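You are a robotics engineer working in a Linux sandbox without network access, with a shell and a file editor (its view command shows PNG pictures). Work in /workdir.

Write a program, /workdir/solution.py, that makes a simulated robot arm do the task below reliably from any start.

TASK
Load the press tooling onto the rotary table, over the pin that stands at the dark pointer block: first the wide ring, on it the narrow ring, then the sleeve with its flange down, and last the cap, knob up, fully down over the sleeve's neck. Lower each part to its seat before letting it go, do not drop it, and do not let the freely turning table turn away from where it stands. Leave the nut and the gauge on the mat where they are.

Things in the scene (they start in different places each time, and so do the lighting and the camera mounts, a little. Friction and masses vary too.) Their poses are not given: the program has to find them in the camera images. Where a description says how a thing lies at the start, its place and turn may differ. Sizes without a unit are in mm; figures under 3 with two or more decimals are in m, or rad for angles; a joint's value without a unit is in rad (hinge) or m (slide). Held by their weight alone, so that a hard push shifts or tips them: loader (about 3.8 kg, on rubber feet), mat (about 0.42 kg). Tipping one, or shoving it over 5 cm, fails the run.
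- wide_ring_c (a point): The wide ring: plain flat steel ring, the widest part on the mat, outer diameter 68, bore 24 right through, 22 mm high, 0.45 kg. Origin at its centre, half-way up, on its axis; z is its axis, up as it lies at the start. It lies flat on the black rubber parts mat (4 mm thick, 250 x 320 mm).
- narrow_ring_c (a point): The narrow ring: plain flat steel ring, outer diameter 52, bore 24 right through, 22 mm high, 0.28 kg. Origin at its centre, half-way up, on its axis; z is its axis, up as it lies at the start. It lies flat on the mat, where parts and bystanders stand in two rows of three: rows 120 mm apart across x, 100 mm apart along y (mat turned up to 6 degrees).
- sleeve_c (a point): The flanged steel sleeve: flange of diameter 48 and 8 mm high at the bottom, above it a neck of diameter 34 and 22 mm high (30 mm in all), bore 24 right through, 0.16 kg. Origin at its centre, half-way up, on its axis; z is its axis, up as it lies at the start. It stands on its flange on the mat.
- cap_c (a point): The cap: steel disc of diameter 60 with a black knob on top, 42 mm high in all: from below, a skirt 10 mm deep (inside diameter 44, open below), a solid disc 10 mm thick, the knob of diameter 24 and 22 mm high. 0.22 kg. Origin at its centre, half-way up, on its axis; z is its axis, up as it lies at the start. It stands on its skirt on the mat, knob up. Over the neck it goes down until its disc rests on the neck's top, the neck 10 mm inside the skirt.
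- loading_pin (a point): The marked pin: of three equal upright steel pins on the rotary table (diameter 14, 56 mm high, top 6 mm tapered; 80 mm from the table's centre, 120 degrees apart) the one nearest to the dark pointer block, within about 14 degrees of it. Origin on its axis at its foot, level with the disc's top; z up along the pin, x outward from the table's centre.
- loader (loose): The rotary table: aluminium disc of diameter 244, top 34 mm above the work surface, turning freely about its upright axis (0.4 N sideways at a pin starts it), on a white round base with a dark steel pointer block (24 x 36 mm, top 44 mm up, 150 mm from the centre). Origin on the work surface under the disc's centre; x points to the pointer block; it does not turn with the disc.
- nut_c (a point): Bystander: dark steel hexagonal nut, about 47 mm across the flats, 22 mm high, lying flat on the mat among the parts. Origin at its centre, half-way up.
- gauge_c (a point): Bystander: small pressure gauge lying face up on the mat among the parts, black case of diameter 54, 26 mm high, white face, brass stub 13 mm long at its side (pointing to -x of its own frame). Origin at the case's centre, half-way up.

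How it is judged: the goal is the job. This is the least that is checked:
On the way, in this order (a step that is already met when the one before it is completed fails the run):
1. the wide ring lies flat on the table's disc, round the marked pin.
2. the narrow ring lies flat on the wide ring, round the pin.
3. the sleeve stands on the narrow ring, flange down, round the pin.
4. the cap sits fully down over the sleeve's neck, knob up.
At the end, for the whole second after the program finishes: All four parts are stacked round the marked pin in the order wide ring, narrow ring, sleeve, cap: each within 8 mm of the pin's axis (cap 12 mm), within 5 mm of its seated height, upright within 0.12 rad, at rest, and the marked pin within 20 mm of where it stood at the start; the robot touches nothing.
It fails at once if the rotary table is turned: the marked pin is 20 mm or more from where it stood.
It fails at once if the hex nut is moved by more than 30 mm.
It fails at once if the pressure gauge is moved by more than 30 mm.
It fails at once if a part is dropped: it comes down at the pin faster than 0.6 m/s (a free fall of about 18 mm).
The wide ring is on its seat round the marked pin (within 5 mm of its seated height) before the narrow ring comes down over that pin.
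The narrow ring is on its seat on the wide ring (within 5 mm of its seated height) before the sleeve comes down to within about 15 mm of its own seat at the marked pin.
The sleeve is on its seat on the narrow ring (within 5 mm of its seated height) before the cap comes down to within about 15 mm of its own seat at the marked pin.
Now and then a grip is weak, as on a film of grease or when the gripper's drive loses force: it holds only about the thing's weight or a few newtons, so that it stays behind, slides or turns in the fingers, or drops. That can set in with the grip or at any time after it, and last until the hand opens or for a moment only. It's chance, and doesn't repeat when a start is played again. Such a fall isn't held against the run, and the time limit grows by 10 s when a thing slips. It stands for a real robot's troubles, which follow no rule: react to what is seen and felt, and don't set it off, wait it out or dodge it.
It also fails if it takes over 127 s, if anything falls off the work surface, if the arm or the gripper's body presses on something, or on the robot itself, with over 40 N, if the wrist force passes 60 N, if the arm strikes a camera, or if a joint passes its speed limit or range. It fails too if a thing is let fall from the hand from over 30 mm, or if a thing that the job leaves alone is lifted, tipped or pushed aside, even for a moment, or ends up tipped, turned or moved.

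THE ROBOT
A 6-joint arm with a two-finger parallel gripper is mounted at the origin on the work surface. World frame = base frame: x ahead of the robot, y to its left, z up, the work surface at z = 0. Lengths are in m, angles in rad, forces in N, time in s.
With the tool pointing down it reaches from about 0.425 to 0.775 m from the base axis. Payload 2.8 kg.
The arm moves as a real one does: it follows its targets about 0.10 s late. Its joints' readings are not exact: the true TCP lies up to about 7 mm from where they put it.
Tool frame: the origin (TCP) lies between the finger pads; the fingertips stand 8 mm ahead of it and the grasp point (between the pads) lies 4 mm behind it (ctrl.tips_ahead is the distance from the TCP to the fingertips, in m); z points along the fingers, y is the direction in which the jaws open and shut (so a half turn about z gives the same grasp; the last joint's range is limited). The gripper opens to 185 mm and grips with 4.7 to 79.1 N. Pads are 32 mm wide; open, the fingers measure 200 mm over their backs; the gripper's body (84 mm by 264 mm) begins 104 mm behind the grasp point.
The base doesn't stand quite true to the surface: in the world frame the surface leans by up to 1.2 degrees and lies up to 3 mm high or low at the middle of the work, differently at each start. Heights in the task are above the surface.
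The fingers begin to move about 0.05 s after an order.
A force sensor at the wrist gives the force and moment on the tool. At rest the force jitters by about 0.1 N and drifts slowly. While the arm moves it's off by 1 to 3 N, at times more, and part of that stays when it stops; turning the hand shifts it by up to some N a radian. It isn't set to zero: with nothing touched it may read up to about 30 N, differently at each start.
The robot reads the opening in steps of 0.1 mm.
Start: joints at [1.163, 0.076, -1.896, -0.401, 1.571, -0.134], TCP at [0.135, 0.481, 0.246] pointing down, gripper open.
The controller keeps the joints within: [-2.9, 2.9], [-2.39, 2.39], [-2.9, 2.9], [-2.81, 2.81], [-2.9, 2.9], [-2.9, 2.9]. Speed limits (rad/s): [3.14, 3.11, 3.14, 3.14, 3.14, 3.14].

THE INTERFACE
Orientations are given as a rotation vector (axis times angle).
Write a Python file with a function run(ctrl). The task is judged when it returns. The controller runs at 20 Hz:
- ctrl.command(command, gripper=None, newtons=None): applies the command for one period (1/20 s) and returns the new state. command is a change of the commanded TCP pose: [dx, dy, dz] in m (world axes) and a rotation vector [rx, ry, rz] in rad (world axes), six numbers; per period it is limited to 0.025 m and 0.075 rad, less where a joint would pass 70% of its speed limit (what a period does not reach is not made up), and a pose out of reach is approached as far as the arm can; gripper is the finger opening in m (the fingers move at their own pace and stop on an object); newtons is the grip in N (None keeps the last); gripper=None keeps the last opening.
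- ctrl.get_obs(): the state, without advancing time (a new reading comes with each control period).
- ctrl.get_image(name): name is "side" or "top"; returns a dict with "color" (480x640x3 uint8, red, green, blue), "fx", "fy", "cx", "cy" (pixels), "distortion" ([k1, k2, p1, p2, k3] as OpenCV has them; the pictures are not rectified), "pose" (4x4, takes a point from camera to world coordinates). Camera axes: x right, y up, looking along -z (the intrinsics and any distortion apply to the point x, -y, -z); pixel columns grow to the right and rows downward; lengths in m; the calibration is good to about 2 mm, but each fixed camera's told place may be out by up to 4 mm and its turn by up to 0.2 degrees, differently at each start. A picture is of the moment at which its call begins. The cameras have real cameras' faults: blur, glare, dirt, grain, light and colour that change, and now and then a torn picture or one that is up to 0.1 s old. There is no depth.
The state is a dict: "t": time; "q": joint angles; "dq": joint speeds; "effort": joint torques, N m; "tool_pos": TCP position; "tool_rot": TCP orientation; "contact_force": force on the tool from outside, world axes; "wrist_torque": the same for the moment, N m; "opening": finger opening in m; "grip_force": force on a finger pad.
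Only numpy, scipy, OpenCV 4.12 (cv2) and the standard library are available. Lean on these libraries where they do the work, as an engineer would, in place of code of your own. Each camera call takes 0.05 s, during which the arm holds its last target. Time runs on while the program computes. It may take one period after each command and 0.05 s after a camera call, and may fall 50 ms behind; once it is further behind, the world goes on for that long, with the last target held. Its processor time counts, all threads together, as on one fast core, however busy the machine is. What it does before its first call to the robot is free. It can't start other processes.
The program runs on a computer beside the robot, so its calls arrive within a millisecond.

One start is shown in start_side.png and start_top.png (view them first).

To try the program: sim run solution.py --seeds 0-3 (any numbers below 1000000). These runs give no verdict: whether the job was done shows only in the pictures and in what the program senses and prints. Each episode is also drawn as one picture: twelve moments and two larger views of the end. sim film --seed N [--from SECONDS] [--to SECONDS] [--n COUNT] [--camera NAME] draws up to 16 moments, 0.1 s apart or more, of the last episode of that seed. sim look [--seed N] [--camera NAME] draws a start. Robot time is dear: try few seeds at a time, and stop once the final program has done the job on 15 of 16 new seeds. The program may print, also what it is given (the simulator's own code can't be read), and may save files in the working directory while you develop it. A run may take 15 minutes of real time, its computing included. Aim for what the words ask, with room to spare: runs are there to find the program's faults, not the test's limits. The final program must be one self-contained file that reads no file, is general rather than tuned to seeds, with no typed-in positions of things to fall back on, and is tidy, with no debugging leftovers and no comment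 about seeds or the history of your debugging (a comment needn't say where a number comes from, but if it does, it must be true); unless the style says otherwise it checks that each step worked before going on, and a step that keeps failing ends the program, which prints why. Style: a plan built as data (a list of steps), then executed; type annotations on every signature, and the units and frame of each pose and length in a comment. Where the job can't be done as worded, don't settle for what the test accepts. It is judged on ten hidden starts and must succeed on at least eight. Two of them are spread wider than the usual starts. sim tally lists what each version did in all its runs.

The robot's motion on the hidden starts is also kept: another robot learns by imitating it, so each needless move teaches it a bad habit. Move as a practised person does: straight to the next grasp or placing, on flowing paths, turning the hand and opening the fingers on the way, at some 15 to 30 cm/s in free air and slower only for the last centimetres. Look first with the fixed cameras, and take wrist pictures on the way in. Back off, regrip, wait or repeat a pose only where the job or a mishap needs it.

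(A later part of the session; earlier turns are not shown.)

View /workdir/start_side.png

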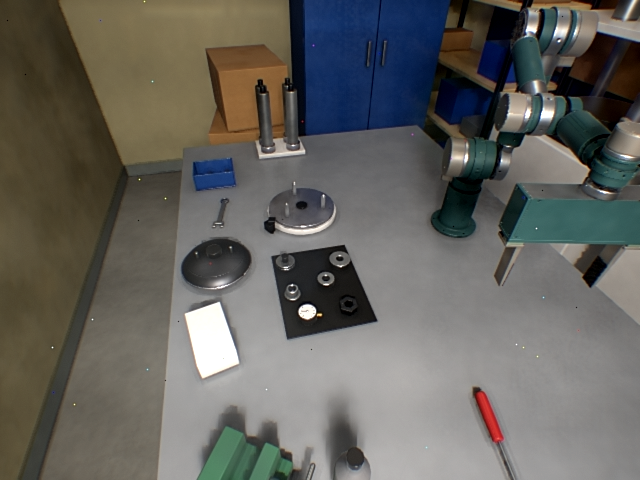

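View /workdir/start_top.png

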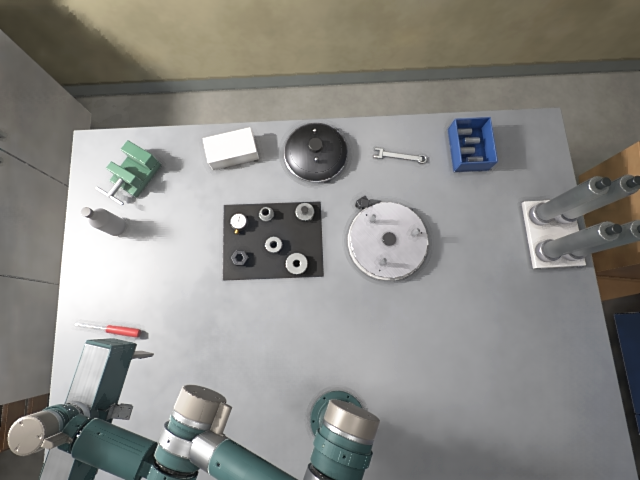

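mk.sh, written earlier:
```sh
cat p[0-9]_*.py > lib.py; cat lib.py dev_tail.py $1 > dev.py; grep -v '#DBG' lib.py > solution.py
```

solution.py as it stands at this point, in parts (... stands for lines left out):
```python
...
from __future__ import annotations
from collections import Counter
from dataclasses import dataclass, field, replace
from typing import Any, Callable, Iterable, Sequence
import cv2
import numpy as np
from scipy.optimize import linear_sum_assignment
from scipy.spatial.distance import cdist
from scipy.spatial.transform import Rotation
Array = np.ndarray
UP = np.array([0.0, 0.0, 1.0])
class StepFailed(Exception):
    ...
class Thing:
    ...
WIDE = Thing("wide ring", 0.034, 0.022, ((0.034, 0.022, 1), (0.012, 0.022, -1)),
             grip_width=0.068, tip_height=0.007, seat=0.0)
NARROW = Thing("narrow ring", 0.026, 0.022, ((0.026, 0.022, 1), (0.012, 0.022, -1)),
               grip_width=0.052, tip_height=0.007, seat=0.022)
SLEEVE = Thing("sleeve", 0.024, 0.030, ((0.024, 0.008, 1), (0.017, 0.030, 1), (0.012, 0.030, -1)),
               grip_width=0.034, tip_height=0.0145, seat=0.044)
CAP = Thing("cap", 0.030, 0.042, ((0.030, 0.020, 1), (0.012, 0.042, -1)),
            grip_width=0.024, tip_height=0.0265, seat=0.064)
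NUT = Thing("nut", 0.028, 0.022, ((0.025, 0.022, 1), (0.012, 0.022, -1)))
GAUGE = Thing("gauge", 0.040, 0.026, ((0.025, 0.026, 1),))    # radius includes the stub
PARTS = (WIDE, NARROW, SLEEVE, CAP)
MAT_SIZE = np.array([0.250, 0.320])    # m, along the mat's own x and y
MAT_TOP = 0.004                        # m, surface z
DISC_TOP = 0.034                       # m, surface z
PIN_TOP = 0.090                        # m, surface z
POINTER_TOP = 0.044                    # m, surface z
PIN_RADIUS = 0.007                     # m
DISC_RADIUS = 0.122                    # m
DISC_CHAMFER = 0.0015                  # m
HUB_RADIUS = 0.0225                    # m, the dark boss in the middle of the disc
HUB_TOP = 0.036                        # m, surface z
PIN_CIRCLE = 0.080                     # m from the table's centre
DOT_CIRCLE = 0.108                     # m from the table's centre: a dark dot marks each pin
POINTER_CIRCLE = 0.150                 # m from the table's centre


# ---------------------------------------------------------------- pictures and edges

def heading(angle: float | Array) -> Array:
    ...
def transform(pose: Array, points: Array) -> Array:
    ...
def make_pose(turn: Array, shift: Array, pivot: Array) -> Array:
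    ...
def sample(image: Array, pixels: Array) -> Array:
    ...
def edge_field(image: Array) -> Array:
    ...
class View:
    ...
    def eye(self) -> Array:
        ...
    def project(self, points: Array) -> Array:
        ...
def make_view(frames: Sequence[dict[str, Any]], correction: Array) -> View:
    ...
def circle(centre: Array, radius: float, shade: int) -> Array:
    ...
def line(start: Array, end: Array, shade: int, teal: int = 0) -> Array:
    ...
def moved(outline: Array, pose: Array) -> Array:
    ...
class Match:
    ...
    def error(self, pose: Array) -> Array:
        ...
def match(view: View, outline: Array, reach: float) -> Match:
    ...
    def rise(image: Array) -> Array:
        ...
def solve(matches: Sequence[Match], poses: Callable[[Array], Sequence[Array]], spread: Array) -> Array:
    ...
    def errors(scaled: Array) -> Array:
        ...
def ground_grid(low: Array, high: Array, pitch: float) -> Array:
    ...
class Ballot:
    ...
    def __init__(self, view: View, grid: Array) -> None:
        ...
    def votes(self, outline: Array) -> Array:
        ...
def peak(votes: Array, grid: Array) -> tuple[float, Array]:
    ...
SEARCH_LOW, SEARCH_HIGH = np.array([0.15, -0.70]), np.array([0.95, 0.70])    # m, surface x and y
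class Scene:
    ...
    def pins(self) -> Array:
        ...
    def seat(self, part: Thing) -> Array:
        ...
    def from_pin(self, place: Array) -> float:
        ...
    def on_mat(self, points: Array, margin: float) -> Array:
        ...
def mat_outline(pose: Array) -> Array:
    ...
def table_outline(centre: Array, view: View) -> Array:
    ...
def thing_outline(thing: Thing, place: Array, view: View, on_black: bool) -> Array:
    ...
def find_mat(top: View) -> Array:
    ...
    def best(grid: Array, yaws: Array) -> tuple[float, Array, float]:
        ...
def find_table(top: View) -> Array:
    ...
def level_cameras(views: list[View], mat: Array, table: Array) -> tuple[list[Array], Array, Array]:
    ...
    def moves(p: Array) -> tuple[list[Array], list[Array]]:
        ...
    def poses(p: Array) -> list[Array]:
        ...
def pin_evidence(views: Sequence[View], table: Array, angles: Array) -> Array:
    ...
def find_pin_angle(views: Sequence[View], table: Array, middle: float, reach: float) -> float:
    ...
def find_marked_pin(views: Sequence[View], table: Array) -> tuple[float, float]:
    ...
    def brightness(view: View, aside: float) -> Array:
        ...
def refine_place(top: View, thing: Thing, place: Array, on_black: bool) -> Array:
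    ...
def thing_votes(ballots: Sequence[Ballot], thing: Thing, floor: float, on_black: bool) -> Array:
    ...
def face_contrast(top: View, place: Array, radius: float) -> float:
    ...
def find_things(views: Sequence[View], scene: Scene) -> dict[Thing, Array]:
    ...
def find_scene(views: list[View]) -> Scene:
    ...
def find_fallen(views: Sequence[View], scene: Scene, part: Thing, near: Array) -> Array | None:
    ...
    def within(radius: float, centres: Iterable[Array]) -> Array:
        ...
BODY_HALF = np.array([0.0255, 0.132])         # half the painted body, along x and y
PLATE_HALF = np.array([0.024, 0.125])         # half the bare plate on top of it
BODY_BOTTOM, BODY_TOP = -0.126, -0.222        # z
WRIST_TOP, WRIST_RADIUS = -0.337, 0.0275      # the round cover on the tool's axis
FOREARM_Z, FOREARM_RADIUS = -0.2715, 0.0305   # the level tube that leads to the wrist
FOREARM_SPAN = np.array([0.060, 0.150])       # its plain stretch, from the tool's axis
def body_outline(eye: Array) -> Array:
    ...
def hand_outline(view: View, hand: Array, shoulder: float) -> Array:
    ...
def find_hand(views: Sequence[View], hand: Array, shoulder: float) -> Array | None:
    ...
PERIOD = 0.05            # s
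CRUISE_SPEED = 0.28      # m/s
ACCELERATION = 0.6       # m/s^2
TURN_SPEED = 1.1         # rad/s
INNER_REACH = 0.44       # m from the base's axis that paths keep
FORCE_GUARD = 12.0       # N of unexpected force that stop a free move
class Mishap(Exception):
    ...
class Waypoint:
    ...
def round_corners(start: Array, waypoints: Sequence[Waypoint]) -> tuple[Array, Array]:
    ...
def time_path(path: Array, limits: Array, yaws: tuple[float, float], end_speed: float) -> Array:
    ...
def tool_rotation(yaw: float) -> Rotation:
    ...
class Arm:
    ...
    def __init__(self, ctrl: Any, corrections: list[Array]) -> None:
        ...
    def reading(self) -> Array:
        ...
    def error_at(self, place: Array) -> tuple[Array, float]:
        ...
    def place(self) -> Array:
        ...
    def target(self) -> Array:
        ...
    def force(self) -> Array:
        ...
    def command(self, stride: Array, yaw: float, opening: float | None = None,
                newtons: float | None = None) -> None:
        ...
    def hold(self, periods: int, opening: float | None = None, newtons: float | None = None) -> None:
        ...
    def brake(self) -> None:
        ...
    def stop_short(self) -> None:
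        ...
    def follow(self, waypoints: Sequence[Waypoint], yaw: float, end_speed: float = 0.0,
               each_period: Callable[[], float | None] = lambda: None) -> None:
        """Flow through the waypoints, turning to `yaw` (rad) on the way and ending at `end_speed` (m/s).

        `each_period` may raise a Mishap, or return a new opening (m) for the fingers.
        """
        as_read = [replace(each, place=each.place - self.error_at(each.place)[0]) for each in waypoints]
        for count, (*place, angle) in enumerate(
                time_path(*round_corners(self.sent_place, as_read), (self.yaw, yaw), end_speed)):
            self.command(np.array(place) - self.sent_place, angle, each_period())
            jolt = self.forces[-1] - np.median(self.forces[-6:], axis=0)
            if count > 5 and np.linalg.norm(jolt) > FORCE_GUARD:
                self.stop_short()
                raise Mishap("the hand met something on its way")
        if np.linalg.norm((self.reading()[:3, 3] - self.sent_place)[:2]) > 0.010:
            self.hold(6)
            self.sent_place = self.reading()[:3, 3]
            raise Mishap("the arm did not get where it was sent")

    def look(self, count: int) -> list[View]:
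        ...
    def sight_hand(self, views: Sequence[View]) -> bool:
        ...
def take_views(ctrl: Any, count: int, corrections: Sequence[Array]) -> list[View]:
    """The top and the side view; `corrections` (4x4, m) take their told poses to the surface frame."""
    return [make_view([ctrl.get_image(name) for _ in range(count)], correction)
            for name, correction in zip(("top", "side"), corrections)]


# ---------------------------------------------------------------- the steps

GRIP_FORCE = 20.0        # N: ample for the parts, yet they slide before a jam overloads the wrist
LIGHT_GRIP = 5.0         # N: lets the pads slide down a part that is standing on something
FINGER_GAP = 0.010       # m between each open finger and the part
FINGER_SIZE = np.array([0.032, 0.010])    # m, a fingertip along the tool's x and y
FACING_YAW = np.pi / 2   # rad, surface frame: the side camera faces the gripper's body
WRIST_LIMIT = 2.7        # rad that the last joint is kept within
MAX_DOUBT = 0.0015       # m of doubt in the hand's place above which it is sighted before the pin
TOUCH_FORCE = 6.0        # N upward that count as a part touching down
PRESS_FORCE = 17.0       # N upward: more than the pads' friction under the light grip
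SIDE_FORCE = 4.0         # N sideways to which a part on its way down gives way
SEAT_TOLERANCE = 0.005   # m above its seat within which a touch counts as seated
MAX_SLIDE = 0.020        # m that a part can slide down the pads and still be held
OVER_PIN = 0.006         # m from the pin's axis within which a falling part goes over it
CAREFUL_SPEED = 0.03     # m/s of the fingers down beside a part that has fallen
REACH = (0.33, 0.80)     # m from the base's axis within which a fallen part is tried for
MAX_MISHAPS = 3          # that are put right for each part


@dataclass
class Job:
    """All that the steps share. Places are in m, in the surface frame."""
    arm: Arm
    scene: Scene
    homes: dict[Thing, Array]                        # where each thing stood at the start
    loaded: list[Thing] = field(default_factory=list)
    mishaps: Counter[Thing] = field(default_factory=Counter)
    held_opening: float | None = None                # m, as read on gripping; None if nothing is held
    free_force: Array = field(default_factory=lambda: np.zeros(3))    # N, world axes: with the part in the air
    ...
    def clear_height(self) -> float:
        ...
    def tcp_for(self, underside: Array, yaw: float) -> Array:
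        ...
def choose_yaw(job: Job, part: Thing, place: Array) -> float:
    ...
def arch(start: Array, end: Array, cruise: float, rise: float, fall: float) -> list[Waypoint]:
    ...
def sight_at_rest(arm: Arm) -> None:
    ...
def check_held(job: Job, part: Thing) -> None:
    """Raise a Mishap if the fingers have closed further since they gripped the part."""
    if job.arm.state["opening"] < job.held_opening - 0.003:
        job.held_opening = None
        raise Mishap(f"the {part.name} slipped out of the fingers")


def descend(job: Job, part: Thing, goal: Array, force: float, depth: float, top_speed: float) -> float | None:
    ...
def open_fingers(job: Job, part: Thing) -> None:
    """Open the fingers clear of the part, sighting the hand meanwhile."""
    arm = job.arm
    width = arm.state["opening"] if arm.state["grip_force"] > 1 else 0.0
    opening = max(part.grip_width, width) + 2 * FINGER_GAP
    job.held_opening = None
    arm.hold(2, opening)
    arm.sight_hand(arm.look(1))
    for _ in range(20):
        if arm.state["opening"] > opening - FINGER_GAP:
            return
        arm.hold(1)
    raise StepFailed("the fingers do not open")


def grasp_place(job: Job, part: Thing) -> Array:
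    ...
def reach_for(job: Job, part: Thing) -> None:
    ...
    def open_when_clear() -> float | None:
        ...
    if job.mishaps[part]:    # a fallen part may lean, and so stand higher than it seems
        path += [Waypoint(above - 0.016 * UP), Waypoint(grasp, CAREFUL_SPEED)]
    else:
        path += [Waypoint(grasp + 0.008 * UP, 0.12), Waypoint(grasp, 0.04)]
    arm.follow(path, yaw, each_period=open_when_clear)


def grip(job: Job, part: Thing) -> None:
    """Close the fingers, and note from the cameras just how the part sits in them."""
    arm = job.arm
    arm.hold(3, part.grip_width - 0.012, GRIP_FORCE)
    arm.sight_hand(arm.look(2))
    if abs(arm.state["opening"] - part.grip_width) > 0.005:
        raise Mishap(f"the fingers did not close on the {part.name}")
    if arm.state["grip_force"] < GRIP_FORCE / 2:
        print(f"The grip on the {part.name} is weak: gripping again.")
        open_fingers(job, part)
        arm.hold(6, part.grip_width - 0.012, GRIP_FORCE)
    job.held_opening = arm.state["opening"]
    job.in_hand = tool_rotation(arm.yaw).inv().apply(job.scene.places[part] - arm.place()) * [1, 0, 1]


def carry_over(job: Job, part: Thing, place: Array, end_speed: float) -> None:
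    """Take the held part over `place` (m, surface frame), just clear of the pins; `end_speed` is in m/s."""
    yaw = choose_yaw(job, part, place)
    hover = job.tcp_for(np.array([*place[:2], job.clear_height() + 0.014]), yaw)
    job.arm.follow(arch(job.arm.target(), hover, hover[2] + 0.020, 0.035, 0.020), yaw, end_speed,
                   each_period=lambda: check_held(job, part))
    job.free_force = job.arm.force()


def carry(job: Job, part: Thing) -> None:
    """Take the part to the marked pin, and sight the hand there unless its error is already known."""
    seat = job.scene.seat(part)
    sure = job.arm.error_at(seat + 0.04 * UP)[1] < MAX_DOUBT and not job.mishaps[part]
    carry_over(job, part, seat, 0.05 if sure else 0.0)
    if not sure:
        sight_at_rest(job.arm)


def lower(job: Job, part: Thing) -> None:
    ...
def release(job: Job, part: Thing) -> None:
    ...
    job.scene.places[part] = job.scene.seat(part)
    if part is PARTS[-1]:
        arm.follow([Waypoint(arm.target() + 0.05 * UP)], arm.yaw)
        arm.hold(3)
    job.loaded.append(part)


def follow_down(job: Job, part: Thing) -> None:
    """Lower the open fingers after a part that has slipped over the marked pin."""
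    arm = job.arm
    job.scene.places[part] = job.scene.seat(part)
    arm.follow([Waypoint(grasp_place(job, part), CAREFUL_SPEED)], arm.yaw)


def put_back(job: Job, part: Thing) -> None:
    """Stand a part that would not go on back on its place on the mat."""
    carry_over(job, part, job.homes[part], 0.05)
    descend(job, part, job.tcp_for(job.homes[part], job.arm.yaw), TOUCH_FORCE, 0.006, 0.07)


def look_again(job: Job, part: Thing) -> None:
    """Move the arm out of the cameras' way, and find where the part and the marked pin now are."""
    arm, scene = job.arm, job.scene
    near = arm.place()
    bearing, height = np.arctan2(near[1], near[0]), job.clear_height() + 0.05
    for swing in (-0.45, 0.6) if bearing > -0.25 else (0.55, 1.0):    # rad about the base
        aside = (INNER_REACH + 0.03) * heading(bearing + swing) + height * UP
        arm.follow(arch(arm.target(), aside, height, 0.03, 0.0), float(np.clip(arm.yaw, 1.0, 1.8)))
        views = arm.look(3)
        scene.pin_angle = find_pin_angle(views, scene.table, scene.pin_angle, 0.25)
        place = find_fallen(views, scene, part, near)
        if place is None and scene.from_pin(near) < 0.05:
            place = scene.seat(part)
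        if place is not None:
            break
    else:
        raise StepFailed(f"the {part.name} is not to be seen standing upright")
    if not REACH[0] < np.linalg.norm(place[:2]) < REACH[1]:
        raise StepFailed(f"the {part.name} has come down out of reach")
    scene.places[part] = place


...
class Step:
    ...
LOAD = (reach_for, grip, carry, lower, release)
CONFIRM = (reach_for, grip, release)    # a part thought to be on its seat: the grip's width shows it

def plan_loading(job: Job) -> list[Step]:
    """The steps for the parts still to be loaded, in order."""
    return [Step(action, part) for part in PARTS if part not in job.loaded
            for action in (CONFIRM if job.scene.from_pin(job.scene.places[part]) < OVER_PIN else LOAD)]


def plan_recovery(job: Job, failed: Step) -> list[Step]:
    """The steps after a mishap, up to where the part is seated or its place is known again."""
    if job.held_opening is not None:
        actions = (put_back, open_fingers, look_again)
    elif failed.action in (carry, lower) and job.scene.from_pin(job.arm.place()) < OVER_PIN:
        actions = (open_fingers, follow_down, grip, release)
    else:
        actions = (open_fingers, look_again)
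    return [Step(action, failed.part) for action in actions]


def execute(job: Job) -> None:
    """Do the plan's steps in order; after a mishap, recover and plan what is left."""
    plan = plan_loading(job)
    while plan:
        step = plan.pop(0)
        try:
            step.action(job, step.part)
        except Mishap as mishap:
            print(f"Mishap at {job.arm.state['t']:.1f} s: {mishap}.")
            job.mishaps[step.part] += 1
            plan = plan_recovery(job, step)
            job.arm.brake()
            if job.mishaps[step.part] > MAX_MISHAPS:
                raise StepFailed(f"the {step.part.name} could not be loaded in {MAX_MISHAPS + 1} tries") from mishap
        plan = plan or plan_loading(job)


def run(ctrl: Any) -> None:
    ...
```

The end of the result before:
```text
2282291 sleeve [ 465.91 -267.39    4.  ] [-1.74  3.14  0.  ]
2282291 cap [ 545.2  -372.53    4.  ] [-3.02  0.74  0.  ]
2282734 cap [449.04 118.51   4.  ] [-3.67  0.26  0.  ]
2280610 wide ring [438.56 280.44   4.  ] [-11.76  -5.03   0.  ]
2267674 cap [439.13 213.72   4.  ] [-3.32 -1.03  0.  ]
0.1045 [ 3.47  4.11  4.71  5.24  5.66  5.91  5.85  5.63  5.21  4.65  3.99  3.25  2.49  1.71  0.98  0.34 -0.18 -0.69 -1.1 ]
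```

```bash
cd /workdir; python3 - <<'E'
def sub(s,a,b):
    assert a in s,a
    return s.replace(a,b)
s=open('p0_head.py').read();s=sub(s,"DOT_CIRCLE = 0.108","DOT_CIRCLE = 0.105");open('p0_head.py','w').write(s)
s=open('p4_arm.py').read()
s=sub(s,'''        for count, (*place, angle) in enumerate(
                time_path(*round_corners(self.sent_place, as_read), (self.yaw, yaw), end_speed)):
''','''        path, limits = round_corners(self.sent_place, as_read)
        if len(path) < 3:    # already there
            return
        for count, (*place, angle) in enumerate(time_path(path, limits, (self.yaw, yaw), end_speed)):
''')
open('p4_arm.py','w').write(s)
s=open('p5_job.py').read()
s=sub(s,'''    free_force: Array''','''    slip_place: Array | None = None                  # of the TCP when the last grip gave way, if it did
    free_force: Array''')
s=sub(s,'''        job.held_opening = None
        raise Mishap(f"the {part.name} slipped''','''        job.held_opening, job.slip_place = None, job.arm.place()
        raise Mishap(f"the {part.name} slipped''')
a=s.index("def grip(");b=s.index("def carry_over(")
s=s[:a]+'''def grip(job: Job, part: Thing) -> None:
    """Close the fingers, and note from the cameras just how the part sits in them."""
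    arm = job.arm
    arm.hold(3, part.grip_width - SQUEEZE, GRIP_FORCE)
    arm.sight_hand(arm.look(2))
    print('  grip',arm.state['opening'],arm.state['grip_force']) #DBG
    if abs(arm.state["opening"] - part.grip_width) > 0.005:
        raise Mishap(f"the fingers did not close on the {part.name}")
    job.in_hand = tool_rotation(arm.yaw).inv().apply(job.scene.places[part] - arm.place()) * [1, 0, 1]
    if arm.state["grip_force"] < GRIP_FORCE / 2:
        job.slip_place = arm.place()
        raise Mishap(f"the grip on the {part.name} is weak")
    job.held_opening = arm.state["opening"]


'''+s[b:]
s=s.replace("part.grip_width - 0.012","part.grip_width - SQUEEZE")
s=sub(s,"FINGER_SIZE =","SQUEEZE = 0.012          # m by which the closing fingers are sent past the part's width\nFINGER_SIZE =")
s=sub(s," < MAX_DOUBT and not job.mishaps[part]"," < MAX_DOUBT")
a=s.index("def follow_down(");b=s.index("def look_again(")
s=s[:a]+'''def follow_down(job: Job, part: Thing) -> None:
    """Lower the open fingers after a part that has stayed behind, or slipped over the marked pin."""
    arm, scene = job.arm, job.scene
    if scene.from_pin(job.slip_place) < OVER_PIN:
        scene.places[part] = scene.seat(part)
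    else:    # the pads have dragged it most of the way that they moved sideways
        drag = job.slip_place - job.tcp_for(scene.places[part], arm.yaw)
        scene.places[part] = scene.places[part] + drag * [0.8, 0.8, 0]
    job.slip_place = None
    grasp = grasp_place(job, part)
    level = np.array([*grasp[:2], min(arm.target()[2], grasp[2] + 0.018)])
    arm.follow([Waypoint(level, 0.1, 0.004, 0.004), Waypoint(grasp, CAREFUL_SPEED)], arm.yaw)


def put_back(job: Job, part: Thing) -> None:
    """Stand a part that would not go on back on the mat, and forget the sightings that misled it."""
    arm = job.arm
    carry_over(job, part, job.homes[part], 0.05)
    descend(job, part, job.tcp_for(job.homes[part], arm.yaw), TOUCH_FORCE, 0.006, 0.07)
    arm.sightings = [each for each in arm.sightings if job.scene.from_pin(each[0]) > 0.05]


'''+s[b:]
s=sub(s,'''    near = arm.place()
''','''    near, job.slip_place = arm.place(), None
''')
a=s.index("def plan_recovery(");b=s.index("def execute(")
s=s[:a]+'''def plan_recovery(job: Job, part: Thing) -> list[Step]:
    """The steps after a mishap, up to where the part is seated or its place is known again."""
    slip = job.slip_place
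    if job.held_opening is not None:
        actions = (put_back, open_fingers, look_again)
    elif slip is not None and job.scene.from_pin(slip) < OVER_PIN:
        actions = (open_fingers, follow_down, grip, release)
    elif slip is not None and np.linalg.norm(slip - grasp_place(job, part)) < STAYED_BEHIND:
        actions = (open_fingers, follow_down, grip, carry, lower, release)
    else:
        actions = (open_fingers, look_again)
    return [Step(action, part) for action in actions]


'''+s[b:]
s=sub(s,'''            job.mishaps[step.part] += 1
            plan = plan_recovery(job, step)
            job.arm.brake()
''','''            job.arm.brake()
            job.mishaps[step.part] += 1
''')
s=sub(s,'''tries") from mishap
''','''tries") from mishap
            plan = plan_recovery(job, step.part)
''')
s=sub(s,"CAREFUL_SPEED =","STAYED_BEHIND = 0.023    # m: a part lost before the hand has risen this far has hardly been lifted\nCAREFUL_SPEED =")
s=sub(s,"MAX_MISHAPS = 3 ","MAX_MISHAPS = 4 ")
open('p5_job.py','w').write(s)
E
sh mk.sh; python3 t_scene.py 0 12 | grep "^seed" | cut -c1-130; cat -n solution.py | sed -n '470,1100p'
```

```text
seed 0 t 1.07 lean [-0.68  0.61  0.  ] side [-0.08 -0.42 -0.09] h -0.0027 pin-ptr 12.0
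seed 1 t 1.04 lean [-0.04 -0.94  0.  ] side [ 0.17  0.2  -0.08] h 0.0004 pin-ptr -14.0
seed 2 t 1.04 lean [-0.53  0.42 -0.  ] side [-0.25 -0.   -0.12] h -0.0008 pin-ptr 10.0
seed 3 t 1.05 lean [0.29 0.98 0.  ] side [-0.11 -0.16 -0.06] h -0.0009 pin-ptr -12.0
seed 4 t 1.05 lean [ 0.56 -1.07 -0.  ] side [-0.21  0.02 -0.3 ] h -0.0028 pin-ptr 0.0
seed 5 t 1.17 lean [-1.06  0.15  0.  ] side [-0.1  -0.01 -0.16] h -0.0001 pin-ptr 16.0
seed 6 t 1.13 lean [ 0.36 -1.18  0.  ] side [-0.22  0.22  0.07] h -0.0054 pin-ptr -10.0
seed 7 t 1.05 lean [-0.75  0.55  0.  ] side [-0.06  0.05 -0.15] h -0.0019 pin-ptr 0.0
seed 8 t 1.03 lean [ 0.28 -0.34 -0.  ] side [ 0.02 -0.12 -0.02] h -0.0024 pin-ptr 2.0
seed 9 t 1.04 lean [ 0.49 -0.66 -0.  ] side [-0.34 -0.24 -0.14] h 0.0002 pin-ptr -2.0
seed 10 t 1.04 lean [ 0.12 -1.12 -0.  ] side [-0.42 -0.27 -0.23] h -0.0038 pin-ptr 16.0
seed 11 t 1.04 lean [ 0.56 -0.08  0.  ] side [ 0.08  0.41 -0.13] h 0.001 pin-ptr 4.0
   470	                 for r in (radius, 0.042))
   471	    return float(face - mat)
   472	
   473	
   474	def find_things(views: Sequence[View], scene: Scene) -> dict[Thing, Array]:
   475	    """Tell the six things on the mat apart and place each (m, surface frame)."""
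   476	    things = (*PARTS, NUT, GAUGE)
   477	    grid = ground_grid(scene.mat[:3, 3] - 0.21, scene.mat[:3, 3] + 0.21, 0.002)
   478	    ballots = [Ballot(view, grid) for view in views]
   479	    votes = [thing_votes(ballots, thing, MAT_TOP, True) for thing in things]
   480	    left = np.max(votes, axis=0) * scene.on_mat(grid, 0.015)
   481	    spots, tones = [], []
   482	    for _ in things:
   483	        centre = peak(left, grid)[1]
   484	        distance = np.linalg.norm(grid - centre, axis=2)
   485	        left[distance < 0.052] = -1
   486	        spots.append([peak(np.where(distance < 0.012, each, -1), grid) for each in votes])
   487	        tones.append([face_contrast(views[0], centre + MAT_TOP * UP, radius) for radius in (0.018, 0.007)])
   488	    support = np.array([[found[0] for found in spot] for spot in spots])
   489	
   490	    # The nut and the gauge are outlined like the narrow ring, but one is dark, the other unbored.
   491	    face, middle = (np.array(tones) / np.max(tones)).T
   492	    likeness = support.copy()
   493	    likeness[:, things.index(NUT)] -= 0.5 * face
   494	    likeness[:, things.index(GAUGE)] += 0.5 * middle
   495	    places = {}
   496	    for row, column in zip(*linear_sum_assignment(likeness, maximize=True)):
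   497	        thing = things[column]
   498	        if thing in PARTS and support[row, column] < 0.2:
   499	            raise StepFailed(f"the {thing.name} is not to be seen on the mat")
   500	        places[thing] = refine_place(views[0], thing, spots[row][column][1] + MAT_TOP * UP, True)
   501	    return places
   502	
   503	
   504	def find_scene(views: list[View]) -> Scene:
   505	    """Find everything in a top and a side view whose poses are as the cameras told them."""
   506	    corrections, mat, table = level_cameras(views, find_mat(views[0]), find_table(views[0]))
   507	    views = [replace(view, pose=move @ view.pose) for move, view in zip(corrections, views)]
   508	    scene = Scene(corrections, views, mat, table, *find_marked_pin(views, table), places={})
   509	    scene.places = find_things(views, scene)
   510	    return scene
   511	
   512	
   513	def find_fallen(views: Sequence[View], scene: Scene, part: Thing, near: Array) -> Array | None:
   514	    """The place of a part that came down upright about `near` (m, surface frame); None if not seen.
   515	
   516	    The marked pin is left out: a part on the stack is too like the stack to be told from it.
   517	    """
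   518	    grid = ground_grid(near - 0.2, near + 0.2, 0.002)
   519	    now, before = ([Ballot(view, grid) for view in pair] for pair in (views, scene.views))
   520	
   521	    def within(radius: float, centres: Iterable[Array]) -> Array:
   522	        return np.any([np.linalg.norm((grid - centre)[..., :2], axis=2) < radius for centre in centres], axis=0)
   523	
   524	    seat, eye = scene.seat(part), views[0].eye
   525	    mat, disc = scene.on_mat(grid, 0), within(DISC_RADIUS, [scene.table])
   526	    free = ~within(0.025, [place for thing, place in scene.places.items() if thing is not part])
   527	    found = []
   528	    for floor, region in ((MAT_TOP, mat), (0.0, ~mat & ~disc), (DISC_TOP, disc)):
   529	        votes = thing_votes(now, part, floor, False)
   530	        if floor != MAT_TOP:    # what looked like the part at the start is not the part
   531	            votes -= np.maximum(thing_votes(before, part, floor, False), 0)
   532	        behind_stack = eye + (seat - eye) * (eye[2] - floor) / (eye[2] - seat[2])
   533	        found.append((*peak(np.where(region & free & ~within(0.035, [seat, behind_stack]), votes, -1), grid), floor))
   534	    support, place, floor = max(found, key=lambda each: each[0])
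   535	    if support < 0.225:
   536	        return None
   537	    return refine_place(views[0], part, place + floor * UP, bool(scene.on_mat(place, part.radius)))
   538	
   539	
   540	# ---------------------------------------------------------------- finding the hand
   541	
   542	# The hand's shape as the cameras see it: m, tool frame.
   543	BODY_HALF = np.array([0.0255, 0.132])         # half the painted body, along x and y
   544	PLATE_HALF = np.array([0.024, 0.125])         # half the bare plate on top of it
   545	BODY_BOTTOM, BODY_TOP = -0.126, -0.222        # z
   546	WRIST_TOP, WRIST_RADIUS = -0.337, 0.0275      # the round cover on the tool's axis
   547	FOREARM_Z, FOREARM_RADIUS = -0.2715, 0.0305   # the level tube that leads to the wrist
   548	FOREARM_SPAN = np.array([0.060, 0.150])       # its plain stretch, from the tool's axis
   549	
   550	
   551	def body_outline(eye: Array) -> Array:
   552	    """The edges of the gripper's body that face a camera at `eye` (m, tool frame)."""
   553	    signs = np.array([[1, 1], [1, -1], [-1, -1], [-1, 1]])    # anticlockwise seen from above
   554	    lower, upper, plate = (np.column_stack([signs * half, np.full(4, z)]) for half, z in
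   555	                           ((BODY_HALF, BODY_BOTTOM), (BODY_HALF, BODY_TOP), (PLATE_HALF, BODY_TOP)))
   556	    facing = [(eye - lower[i])[:2] @ (signs[i - 1] + signs[i]) > 0 for i in range(4)]
   557	    edges = []
   558	    for i in range(4):
   559	        end_face = signs[i - 1, 1] == signs[i, 1]
   560	        if facing[i]:
   561	            edges.append(line(lower[i - 1], lower[i], 0, 1))
   562	            edges.append(line(lower[i], upper[i], 0, 0 if facing[(i + 1) % 4] else 1))
   563	            if not facing[i - 1]:
   564	                edges.append(line(upper[i - 1], lower[i - 1], 0, 1))
   565	        else:
   566	            edges.append(line(upper[i - 1], upper[i], 0, int(end_face)))
   567	        if facing[i] or end_face:
   568	            edges.append(line(plate[i - 1], plate[i], 1, -1))
   569	    return np.vstack(edges)
   570	
   571	
   572	def hand_outline(view: View, hand: Array, shoulder: float) -> Array:
   573	    """The hand's edges in a view; `hand` is 4x4, tool to surface frame (m), `shoulder` joint 1 (rad)."""
   574	    body = moved(body_outline(transform(np.linalg.inv(hand), view.eye)), hand)
   575	    flange, wrist, cover = transform(hand, np.outer([BODY_TOP, FOREARM_Z, WRIST_TOP], UP))
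   576	    arm = np.vstack([np.linspace(flange, cover, 8), np.linspace(wrist, wrist - 0.3 * heading(shoulder), 20)])
   577	    sight = view.eye - body[:, :3]
   578	    sight /= np.linalg.norm(sight, axis=1, keepdims=True)
   579	    gaps = arm - body[:, None, :3]
   580	    ahead = np.maximum(np.einsum("nkc,nc->nk", gaps, sight), 0)
   581	    hidden = (np.linalg.norm(gaps - ahead[..., None] * sight[:, None], axis=2) < 0.038).any(axis=1)
   582	    outer, inner = wrist - np.outer(FOREARM_SPAN, heading(shoulder))
   583	    flank = np.cross(outer - inner, view.eye - outer)
   584	    flank *= FOREARM_RADIUS / np.linalg.norm(flank)
   585	    outline = np.vstack([body[~hidden], circle(cover, WRIST_RADIUS, 0),
   586	                         line(inner + flank, outer + flank, 0, 1), line(outer - flank, inner - flank, 0, 1)])
   587	    pixels = view.project(outline[:, :3])
   588	    return outline[np.all((pixels > 10) & (pixels < np.array(view.grey.shape[::-1]) - 10), axis=1)]
   589	
   590	
   591	def find_hand(views: Sequence[View], hand: Array, shoulder: float) -> Array | None:
   592	    """The hand's pose (4x4, m, tool to surface frame) near the guess `hand`; None if not seen."""
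   593	    spread = np.array([0.006, 0.006, 0.003, 0.01, 0.01, 0.01])    # rad, then m
   594	    guess, move = hand, np.zeros(6)
   595	    for reach in (7, 1):
   596	        matches = [match(view, hand_outline(view, hand, shoulder), reach) for view in views]
   597	        pivot = transform(guess, BODY_BOTTOM * UP)
   598	        back = guess @ np.linalg.inv(hand)
   599	        move = solve(matches, lambda p: [make_pose(p[:3], p[3:], pivot) @ back] * len(views), spread)
   600	        step = make_pose(move[:3], move[3:], pivot) @ back
   601	        hand = step @ hand
   602	    support = [np.mean(found.strength * (np.abs(found.error(step)) < 0.8)) for found in matches]
   603	    return hand if min(support) > 0.17 else None
   604	
   605	
   606	# ---------------------------------------------------------------- moving the arm
   607	
   608	PERIOD = 0.05            # s
   609	CRUISE_SPEED = 0.28      # m/s
   610	ACCELERATION = 0.6       # m/s^2
   611	TURN_SPEED = 1.1         # rad/s
   612	INNER_REACH = 0.44       # m from the base's axis that paths keep
   613	FORCE_GUARD = 12.0       # N of unexpected force that stop a free move
   614	
   615	
   616	class Mishap(Exception):
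   617	    """Something went wrong that another try may put right; the message says what."""
   618	
   619	
   620	@dataclass(frozen=True)
   621	class Waypoint:
   622	    """A corner of a path."""
   623	    place: Array                   # of the TCP: m, surface frame
   624	    speed: float = CRUISE_SPEED    # m/s, the limit on the way to it
   625	    blend_in: float = 0.0          # m before it at which its rounding begins
   626	    blend_out: float = 0.0         # m after it at which its rounding ends
   627	
   628	
   629	def round_corners(start: Array, waypoints: Sequence[Waypoint]) -> tuple[Array, Array]:
   630	    """Dense points (m, surface frame) along the rounded path, and the speed limit (m/s) at each."""
   631	    corners = [start, *(waypoint.place for waypoint in waypoints)]
   632	    t = np.linspace(0, 1, 30)[1:, None]
   633	    points, limits = [start[None]], [[waypoints[0].speed]]
   634	    for i, waypoint in enumerate(waypoints):
   635	        here, corner, beyond = points[-1][-1], corners[i + 1], corners[min(i + 2, len(waypoints))]
   636	        back, ahead = here - corner, beyond - corner
   637	        enter = corner + back * min(1, waypoint.blend_in / (np.linalg.norm(back) + 1e-9))
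   638	        leave = corner + ahead * min(0.5, waypoint.blend_out / (np.linalg.norm(ahead) + 1e-9))
   639	        points += [here + t * (enter - here), (1 - t) ** 2 * enter + 2 * t * (1 - t) * corner + t ** 2 * leave]
   640	        limits += [np.full(len(t), waypoint.speed), np.full(len(t), CRUISE_SPEED)]
   641	    path = np.vstack(points)
   642	    distinct = np.linalg.norm(np.diff(path, axis=0, prepend=np.inf), axis=1) > 1e-6
   643	    return path[distinct], np.concatenate(limits)[distinct]
   644	
   645	
   646	def time_path(path: Array, limits: Array, yaws: tuple[float, float], end_speed: float) -> Array:
   647	    """One row of x, y, z (m, surface frame) and yaw (rad) per period, starting from rest."""
   648	    moves = np.diff(path, axis=0)
   649	    lengths = np.linalg.norm(moves, axis=1)
   650	    across = np.concatenate([[0], np.cumsum(np.linalg.norm(moves[:, :2], axis=1) + 1e-3 * lengths)])
   651	    yaw = yaws[0] + (yaws[1] - yaws[0]) * across / across[-1]
   652	    bend = np.linalg.norm(np.diff(moves / lengths[:, None], axis=0), axis=1) * 2 / (lengths[1:] + lengths[:-1])
   653	    speed = np.minimum(limits, np.concatenate([[0], np.sqrt(1.5 * ACCELERATION / (bend + 1e-9)), [end_speed]]))
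   654	    speed[1:] = np.minimum(speed[1:], TURN_SPEED * lengths / (np.abs(np.diff(yaw)) + 1e-9))
   655	    for i, length in enumerate(lengths):
   656	        speed[i + 1] = min(speed[i + 1], np.sqrt(speed[i] ** 2 + 2 * ACCELERATION * length))
   657	    for i, length in reversed(list(enumerate(lengths))):
   658	        speed[i] = min(speed[i], np.sqrt(speed[i + 1] ** 2 + 2 * ACCELERATION * length))
   659	    times = np.concatenate([[0], np.cumsum(2 * lengths / (speed[1:] + speed[:-1]))])
   660	    ticks = np.linspace(0, times[-1], int(np.ceil(times[-1] / PERIOD)) + 1)[1:]
   661	    return np.column_stack([np.interp(ticks, times, column) for column in (*path.T, yaw)])
   662	
   663	
   664	def tool_rotation(yaw: float) -> Rotation:
   665	    """The tool pointing straight down with its x axis at `yaw` (rad, surface frame)."""
   666	    return Rotation.from_euler("xz", [np.pi, yaw])
   667	
   668	
   669	class Arm:
   670	    """The robot and its cameras, in the surface frame and with the arm's error taken out."""
   671	
   672	    def __init__(self, ctrl: Any, corrections: list[Array]) -> None:
   673	        self.ctrl, self.corrections = ctrl, corrections
   674	        self.level = corrections[0]                      # 4x4, world to surface frame, m
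   675	        self.state = ctrl.get_obs()
   676	        self.forces = [self.state["contact_force"]]      # N, world axes, one per period
   677	        self.sightings: list[tuple[Array, Array]] = []   # TCP as read, and as seen less read: m
   678	        start = self.reading()
   679	        self.sent_place = start[:3, 3]                   # the controller's target: m, surface frame
   680	        self.sent_rotation = Rotation.from_matrix(start[:3, :3])
   681	        self.yaw = float(np.arctan2(start[1, 0], start[0, 0]))    # rad, of the target's x axis
   682	        self.stride = np.zeros(3)                        # m that the target moved in the last period
   683	
   684	    def reading(self) -> Array:
   685	        """The tool's pose according to the joints (4x4, m, tool to surface frame)."""
   686	        return self.level @ make_pose(self.state["tool_rot"], self.state["tool_pos"], 0 * UP)
   687	
   688	    def error_at(self, place: Array) -> tuple[Array, float]:
   689	        """The TCP as seen less as read near `place`, and the doubt in that (m, surface frame).
   690	
   691	        This is Gaussian-process regression on the sightings so far.
   692	        """
   693	        spread, reach, noise = 0.005, 0.5, 0.0006    # m
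   694	        if not self.sightings:
   695	            return np.zeros(3), spread
< truncated lines 239-369 >
...on(yaw).apply(self.in_hand)
   827	
   828	
   829	def choose_yaw(job: Job, part: Thing, place: Array) -> float:
   830	    """A yaw (rad) at which the open fingers clear everything round `part` at `place` (m, surface frame)."""
   831	    scene = job.scene
   832	    circles = [(spot, thing.radius, spot[2] + thing.height)
   833	               for thing, spot in scene.places.items() if thing is not part]
   834	    circles += [(pin, PIN_RADIUS, PIN_TOP) for pin in scene.pins()]
   835	    circles += [(scene.table + POINTER_CIRCLE * heading(scene.pointer_angle), 0.028, POINTER_TOP),
   836	                (scene.table, DISC_RADIUS + 0.006, DISC_TOP)]
   837	    yaws = np.radians(np.arange(-10, 171, 5))
   838	    yaws = yaws[np.abs(np.arctan2(place[1], place[0]) - yaws) < WRIST_LIMIT]
   839	    finger = [0, part.grip_width / 2 + FINGER_GAP + FINGER_SIZE[1] / 2]
   840	    room = np.full(len(yaws), 0.010)
   841	    for centre, radius, top in circles:
   842	        offset = (centre - place) * [1, 1, 0]
   843	        if top > place[2] + part.tip_height - 0.003 and np.linalg.norm(offset) > 0.015:
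   844	            local = np.abs(np.column_stack([heading(yaws) @ offset, heading(yaws + np.pi / 2) @ offset]))
   845	            gaps = np.maximum(np.abs(local - finger) - FINGER_SIZE / 2, 0)
   846	            room = np.minimum(room, np.linalg.norm(gaps, axis=1) - radius)
   847	    best = np.argmax(room - 0.002 * np.abs(yaws - FACING_YAW) - 0.001 * np.abs(yaws - job.arm.yaw))
   848	    if room[best] < 0:
   849	        raise StepFailed(f"there is no room for the fingers round the {part.name}")
   850	    return float(yaws[best])
   851	
   852	
   853	def arch(start: Array, end: Array, cruise: float, rise: float, fall: float) -> list[Waypoint]:
   854	    """Up from `start`, across at height `cruise` and down to `end` (m, surface frame).
   855	
   856	    The top `rise` and `fall` (m) of the two uprights are rounded off.
   857	    """
   858	    over_start, over_end = np.array([*start[:2], max(cruise, start[2])]), np.array([*end[:2], cruise])
   859	    waypoints = [Waypoint(over_start, blend_in=rise, blend_out=0.08)] if start[2] < cruise - 0.002 else []
   860	    span = over_end - over_start
   861	    share = np.clip(-(over_start[:2] @ span[:2]) / (span[:2] @ span[:2] + 1e-9), 0, 1)
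   862	    nearest = over_start + share * span
   863	    if 0.1 < share < 0.9 and np.linalg.norm(nearest[:2]) < INNER_REACH:
   864	        nearest[:2] *= (INNER_REACH + 0.02) / np.linalg.norm(nearest[:2])
   865	        waypoints.append(Waypoint(nearest, blend_in=0.2, blend_out=0.2))
   866	    return [*waypoints, Waypoint(over_end, blend_in=0.09, blend_out=fall), Waypoint(end)]
   867	
   868	
   869	def sight_at_rest(arm: Arm) -> None:
   870	    """Let the arm settle and locate the hand, with more pictures if the light is poor."""
   871	    arm.hold(3)
   872	    if not any(arm.sight_hand(arm.look(count)) for count in (2, 4, 8)):
   873	        raise StepFailed("the cameras do not show the hand")
   874	
   875	
   876	def check_held(job: Job, part: Thing) -> None:
   877	    """Raise a Mishap if the fingers have closed further since they gripped the part."""
   878	    if job.arm.state["opening"] < job.held_opening - 0.003:
   879	        job.held_opening, job.slip_place = None, job.arm.place()
   880	        raise Mishap(f"the {part.name} slipped out of the fingers")
   881	
   882	
   883	def descend(job: Job, part: Thing, goal: Array, force: float, depth: float, top_speed: float) -> float | None:
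   884	    """Lower the held part towards the TCP place `goal` (m, surface frame), giving way sideways.
   885	
   886	    Returns the height (m) above the goal at which `force` (N) was met, or None if it was
   887	    not met down to `depth` (m) below the goal. `top_speed` is in m/s.
   888	    """
   889	    arm, free, goal = job.arm, job.free_force, goal.copy()
   890	    while (height := arm.place()[2] - goal[2]) > -depth:
   891	        check_held(job, part)
   892	        push = arm.forces[-1] - free
   893	        if push[2] > force:
   894	            arm.stop_short()
   895	            if height < SEAT_TOLERANCE or arm.forces[-1][2] - free[2] > force / 2:
   896	                return height
   897	        elif np.linalg.norm(push[:2]) > SIDE_FORCE:
   898	            goal[:2] += 0.0007 * push[:2] / np.linalg.norm(push[:2])
   899	        to_go = goal - arm.target()
   900	        speed = min(top_speed, np.interp(-to_go[2], [0.003, 0.016], [0.018, 0.08]),
   901	                    max(0, -arm.stride[2] / PERIOD) + ACCELERATION * PERIOD)
   902	        arm.command(np.append(np.clip(to_go[:2], -0.0015, 0.0015), -speed * PERIOD), arm.yaw)
   903	    arm.stop_short()
   904	    return None
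   905	
   906	
   907	def open_fingers(job: Job, part: Thing) -> None:
   908	    """Open the fingers clear of the part, sighting the hand meanwhile."""
   909	    arm = job.arm
   910	    width = arm.state["opening"] if arm.state["grip_force"] > 1 else 0.0
   911	    opening = max(part.grip_width, width) + 2 * FINGER_GAP
   912	    job.held_opening = None
   913	    arm.hold(2, opening)
   914	    arm.sight_hand(arm.look(1))
   915	    for _ in range(20):
   916	        if arm.state["opening"] > opening - FINGER_GAP:
   917	            return
   918	        arm.hold(1)
   919	    raise StepFailed("the fingers do not open")
   920	
   921	
   922	def grasp_place(job: Job, part: Thing) -> Array:
   923	    """The TCP's place for gripping the part where it stands (m, surface frame)."""
   924	    return job.scene.places[part] + (part.tip_height + job.arm.ctrl.tips_ahead) * UP
   925	
   926	
   927	def reach_for(job: Job, part: Thing) -> None:
   928	    """Bring the open fingers down on either side of the part."""
   929	    arm, place = job.arm, job.scene.places[part]
   930	    yaw, opening = choose_yaw(job, part, place), part.grip_width + 2 * FINGER_GAP
   931	    grasp = grasp_place(job, part)
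   932	    above = place + (part.height + 0.028 + arm.ctrl.tips_ahead) * UP
   933	    clear = job.clear_height() + 0.005 + arm.ctrl.tips_ahead
   934	
   935	    def open_when_clear() -> float | None:
   936	        return opening if arm.place()[2] > clear else None
   937	
   938	    path = arch(arm.target(), above, max(clear + 0.025, above[2] + 0.010), 0.022, 0.05)
   939	    if arm.error_at(grasp)[1] > 2 * MAX_DOUBT:
   940	        arm.follow(path, yaw, each_period=open_when_clear)
   941	        sight_at_rest(arm)
   942	        path = [Waypoint(above - 0.015 * UP, blend_in=0.008, blend_out=0.008)]
   943	    if job.mishaps[part]:    # a fallen part may lean, and so stand higher than it seems
   944	        path += [Waypoint(above - 0.016 * UP), Waypoint(grasp, CAREFUL_SPEED)]
   945	    else:
   946	        path += [Waypoint(grasp + 0.008 * UP, 0.12), Waypoint(grasp, 0.04)]
   947	    arm.follow(path, yaw, each_period=open_when_clear)
   948	
   949	
   950	def grip(job: Job, part: Thing) -> None:
   951	    """Close the fingers, and note from the cameras just how the part sits in them."""
   952	    arm = job.arm
   953	    arm.hold(3, part.grip_width - SQUEEZE, GRIP_FORCE)
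   954	    arm.sight_hand(arm.look(2))
   955	    if abs(arm.state["opening"] - part.grip_width) > 0.005:
   956	        raise Mishap(f"the fingers did not close on the {part.name}")
   957	    job.in_hand = tool_rotation(arm.yaw).inv().apply(job.scene.places[part] - arm.place()) * [1, 0, 1]
   958	    if arm.state["grip_force"] < GRIP_FORCE / 2:
   959	        job.slip_place = arm.place()
   960	        raise Mishap(f"the grip on the {part.name} is weak")
   961	    job.held_opening = arm.state["opening"]
   962	
   963	
   964	def carry_over(job: Job, part: Thing, place: Array, end_speed: float) -> None:
   965	    """Take the held part over `place` (m, surface frame), just clear of the pins; `end_speed` is in m/s."""
   966	    yaw = choose_yaw(job, part, place)
   967	    hover = job.tcp_for(np.array([*place[:2], job.clear_height() + 0.014]), yaw)
   968	    job.arm.follow(arch(job.arm.target(), hover, hover[2] + 0.020, 0.035, 0.020), yaw, end_speed,
   969	                   each_period=lambda: check_held(job, part))
   970	    job.free_force = job.arm.force()
   971	
   972	
   973	def carry(job: Job, part: Thing) -> None:
   974	    """Take the part to the marked pin, and sight the hand there unless its error is already known."""
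   975	    seat = job.scene.seat(part)
   976	    sure = job.arm.error_at(seat + 0.04 * UP)[1] < MAX_DOUBT
   977	    carry_over(job, part, seat, 0.05 if sure else 0.0)
   978	    if not sure:
   979	        sight_at_rest(job.arm)
   980	
   981	
   982	def lower(job: Job, part: Thing) -> None:
   983	    """Lower the part round the pin until it is felt to touch its seat."""
   984	    arm, seat = job.arm, job.scene.seat(part)
   985	    goal = job.tcp_for(seat, arm.yaw)
   986	    height = descend(job, part, goal, TOUCH_FORCE, 0.014, 0.07)
   987	    if height is None:
   988	        raise Mishap(f"the {part.name} met no seat")
   989	    if height > MAX_SLIDE:
   990	        raise Mishap(f"the {part.name} caught on the pin")
   991	    if height > SEAT_TOLERANCE:
   992	        # Either it has slid down the pads and is seated, or it is caught. Only in the first
   993	        # case can the fingers slide all the way down to where they belong.
   994	        print(f"The {part.name} touched {1000 * height:.0f} mm early: feeling for its seat.")
   995	        arm.hold(2, part.grip_width - SQUEEZE, LIGHT_GRIP)
   996	        if descend(job, part, goal, PRESS_FORCE, 0.003, 0.015) is not None:
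   997	            arm.hold(2, part.grip_width - SQUEEZE, GRIP_FORCE)
   998	            raise Mishap(f"the {part.name} caught above its seat")
   999	
  1000	
  1001	def release(job: Job, part: Thing) -> None:
  1002	    """Let go of the seated part, and after the last one lift the hand clear."""
  1003	    arm = job.arm
  1004	    open_fingers(job, part)
  1005	    job.scene.places[part] = job.scene.seat(part)
  1006	    if part is PARTS[-1]:
  1007	        arm.follow([Waypoint(arm.target() + 0.05 * UP)], arm.yaw)
  1008	        arm.hold(3)
  1009	    job.loaded.append(part)
  1010	
  1011	
  1012	def follow_down(job: Job, part: Thing) -> None:
  1013	    """Lower the open fingers after a part that has stayed behind, or slipped over the marked pin."""
  1014	    arm, scene = job.arm, job.scene
  1015	    if scene.from_pin(job.slip_place) < OVER_PIN:
  1016	        scene.places[part] = scene.seat(part)
  1017	    else:    # the pads have dragged it most of the way that they moved sideways
  1018	        drag = job.slip_place - job.tcp_for(scene.places[part], arm.yaw)
  1019	        scene.places[part] = scene.places[part] + drag * [0.8, 0.8, 0]
  1020	    job.slip_place = None
  1021	    grasp = grasp_place(job, part)
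  1022	    level = np.array([*grasp[:2], min(arm.target()[2], grasp[2] + 0.018)])
  1023	    arm.follow([Waypoint(level, 0.1, 0.004, 0.004), Waypoint(grasp, CAREFUL_SPEED)], arm.yaw)
  1024	
  1025	
  1026	def put_back(job: Job, part: Thing) -> None:
  1027	    """Stand a part that would not go on back on the mat, and forget the sightings that misled it."""
  1028	    arm = job.arm
  1029	    carry_over(job, part, job.homes[part], 0.05)
  1030	    descend(job, part, job.tcp_for(job.homes[part], arm.yaw), TOUCH_FORCE, 0.006, 0.07)
  1031	    arm.sightings = [each for each in arm.sightings if job.scene.from_pin(each[0]) > 0.05]
  1032	
  1033	
  1034	def look_again(job: Job, part: Thing) -> None:
  1035	    """Move the arm out of the cameras' way, and find where the part and the marked pin now are."""
  1036	    arm, scene = job.arm, job.scene
  1037	    near, job.slip_place = arm.place(), None
  1038	    bearing, height = np.arctan2(near[1], near[0]), job.clear_height() + 0.05
  1039	    for swing in (-0.45, 0.6) if bearing > -0.25 else (0.55, 1.0):    # rad about the base
  1040	        aside = (INNER_REACH + 0.03) * heading(bearing + swing) + height * UP
  1041	        arm.follow(arch(arm.target(), aside, height, 0.03, 0.0), float(np.clip(arm.yaw, 1.0, 1.8)))
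  1042	        views = arm.look(3)
  1043	        scene.pin_angle = find_pin_angle(views, scene.table, scene.pin_angle, 0.25)
  1044	        place = find_fallen(views, scene, part, near)
  1045	        if place is None and scene.from_pin(near) < 0.05:
  1046	            place = scene.seat(part)
  1047	        if place is not None:
  1048	            break
  1049	    else:
  1050	        raise StepFailed(f"the {part.name} is not to be seen standing upright")
  1051	    if not REACH[0] < np.linalg.norm(place[:2]) < REACH[1]:
  1052	        raise StepFailed(f"the {part.name} has come down out of reach")
  1053	    scene.places[part] = place
  1054	
  1055	
  1056	# ---------------------------------------------------------------- the plan
  1057	
  1058	@dataclass(frozen=True)
  1059	class Step:
  1060	    """One entry of the plan: an action, and the part it is done with."""
  1061	    action: Callable[[Job, Thing], None]
  1062	    part: Thing
  1063	
  1064	
  1065	LOAD = (reach_for, grip, carry, lower, release)
  1066	CONFIRM = (reach_for, grip, release)    # a part thought to be on its seat: the grip's width shows it
  1067	
  1068	
  1069	def plan_loading(job: Job) -> list[Step]:
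  1070	    """The steps for the parts still to be loaded, in order."""
  1071	    return [Step(action, part) for part in PARTS if part not in job.loaded
  1072	            for action in (CONFIRM if job.scene.from_pin(job.scene.places[part]) < OVER_PIN else LOAD)]
  1073	
  1074	
  1075	def plan_recovery(job: Job, part: Thing) -> list[Step]:
  1076	    """The steps after a mishap, up to where the part is seated or its place is known again."""
  1077	    slip = job.slip_place
  1078	    if job.held_opening is not None:
  1079	        actions = (put_back, open_fingers, look_again)
  1080	    elif slip is not None and job.scene.from_pin(slip) < OVER_PIN:
  1081	        actions = (open_fingers, follow_down, grip, release)
  1082	    elif slip is not None and np.linalg.norm(slip - grasp_place(job, part)) < STAYED_BEHIND:
  1083	        actions = (open_fingers, follow_down, grip, carry, lower, release)
  1084	    else:
  1085	        actions = (open_fingers, look_again)
  1086	    return [Step(action, part) for action in actions]
  1087	
  1088	
  1089	def execute(job: Job) -> None:
  1090	    """Do the plan's steps in order; after a mishap, recover and plan what is left."""
  1091	    plan = plan_loading(job)
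  1092	    while plan:
  1093	        step = plan.pop(0)
  1094	        try:
  1095	            step.action(job, step.part)
  1096	        except Mishap as mishap:
  1097	            print(f"Mishap at {job.arm.state['t']:.1f} s: {mishap}.")
  1098	            job.arm.brake()
  1099	            job.mishaps[step.part] += 1
  1100	            if job.mishaps[step.part] > MAX_MISHAPS:
```

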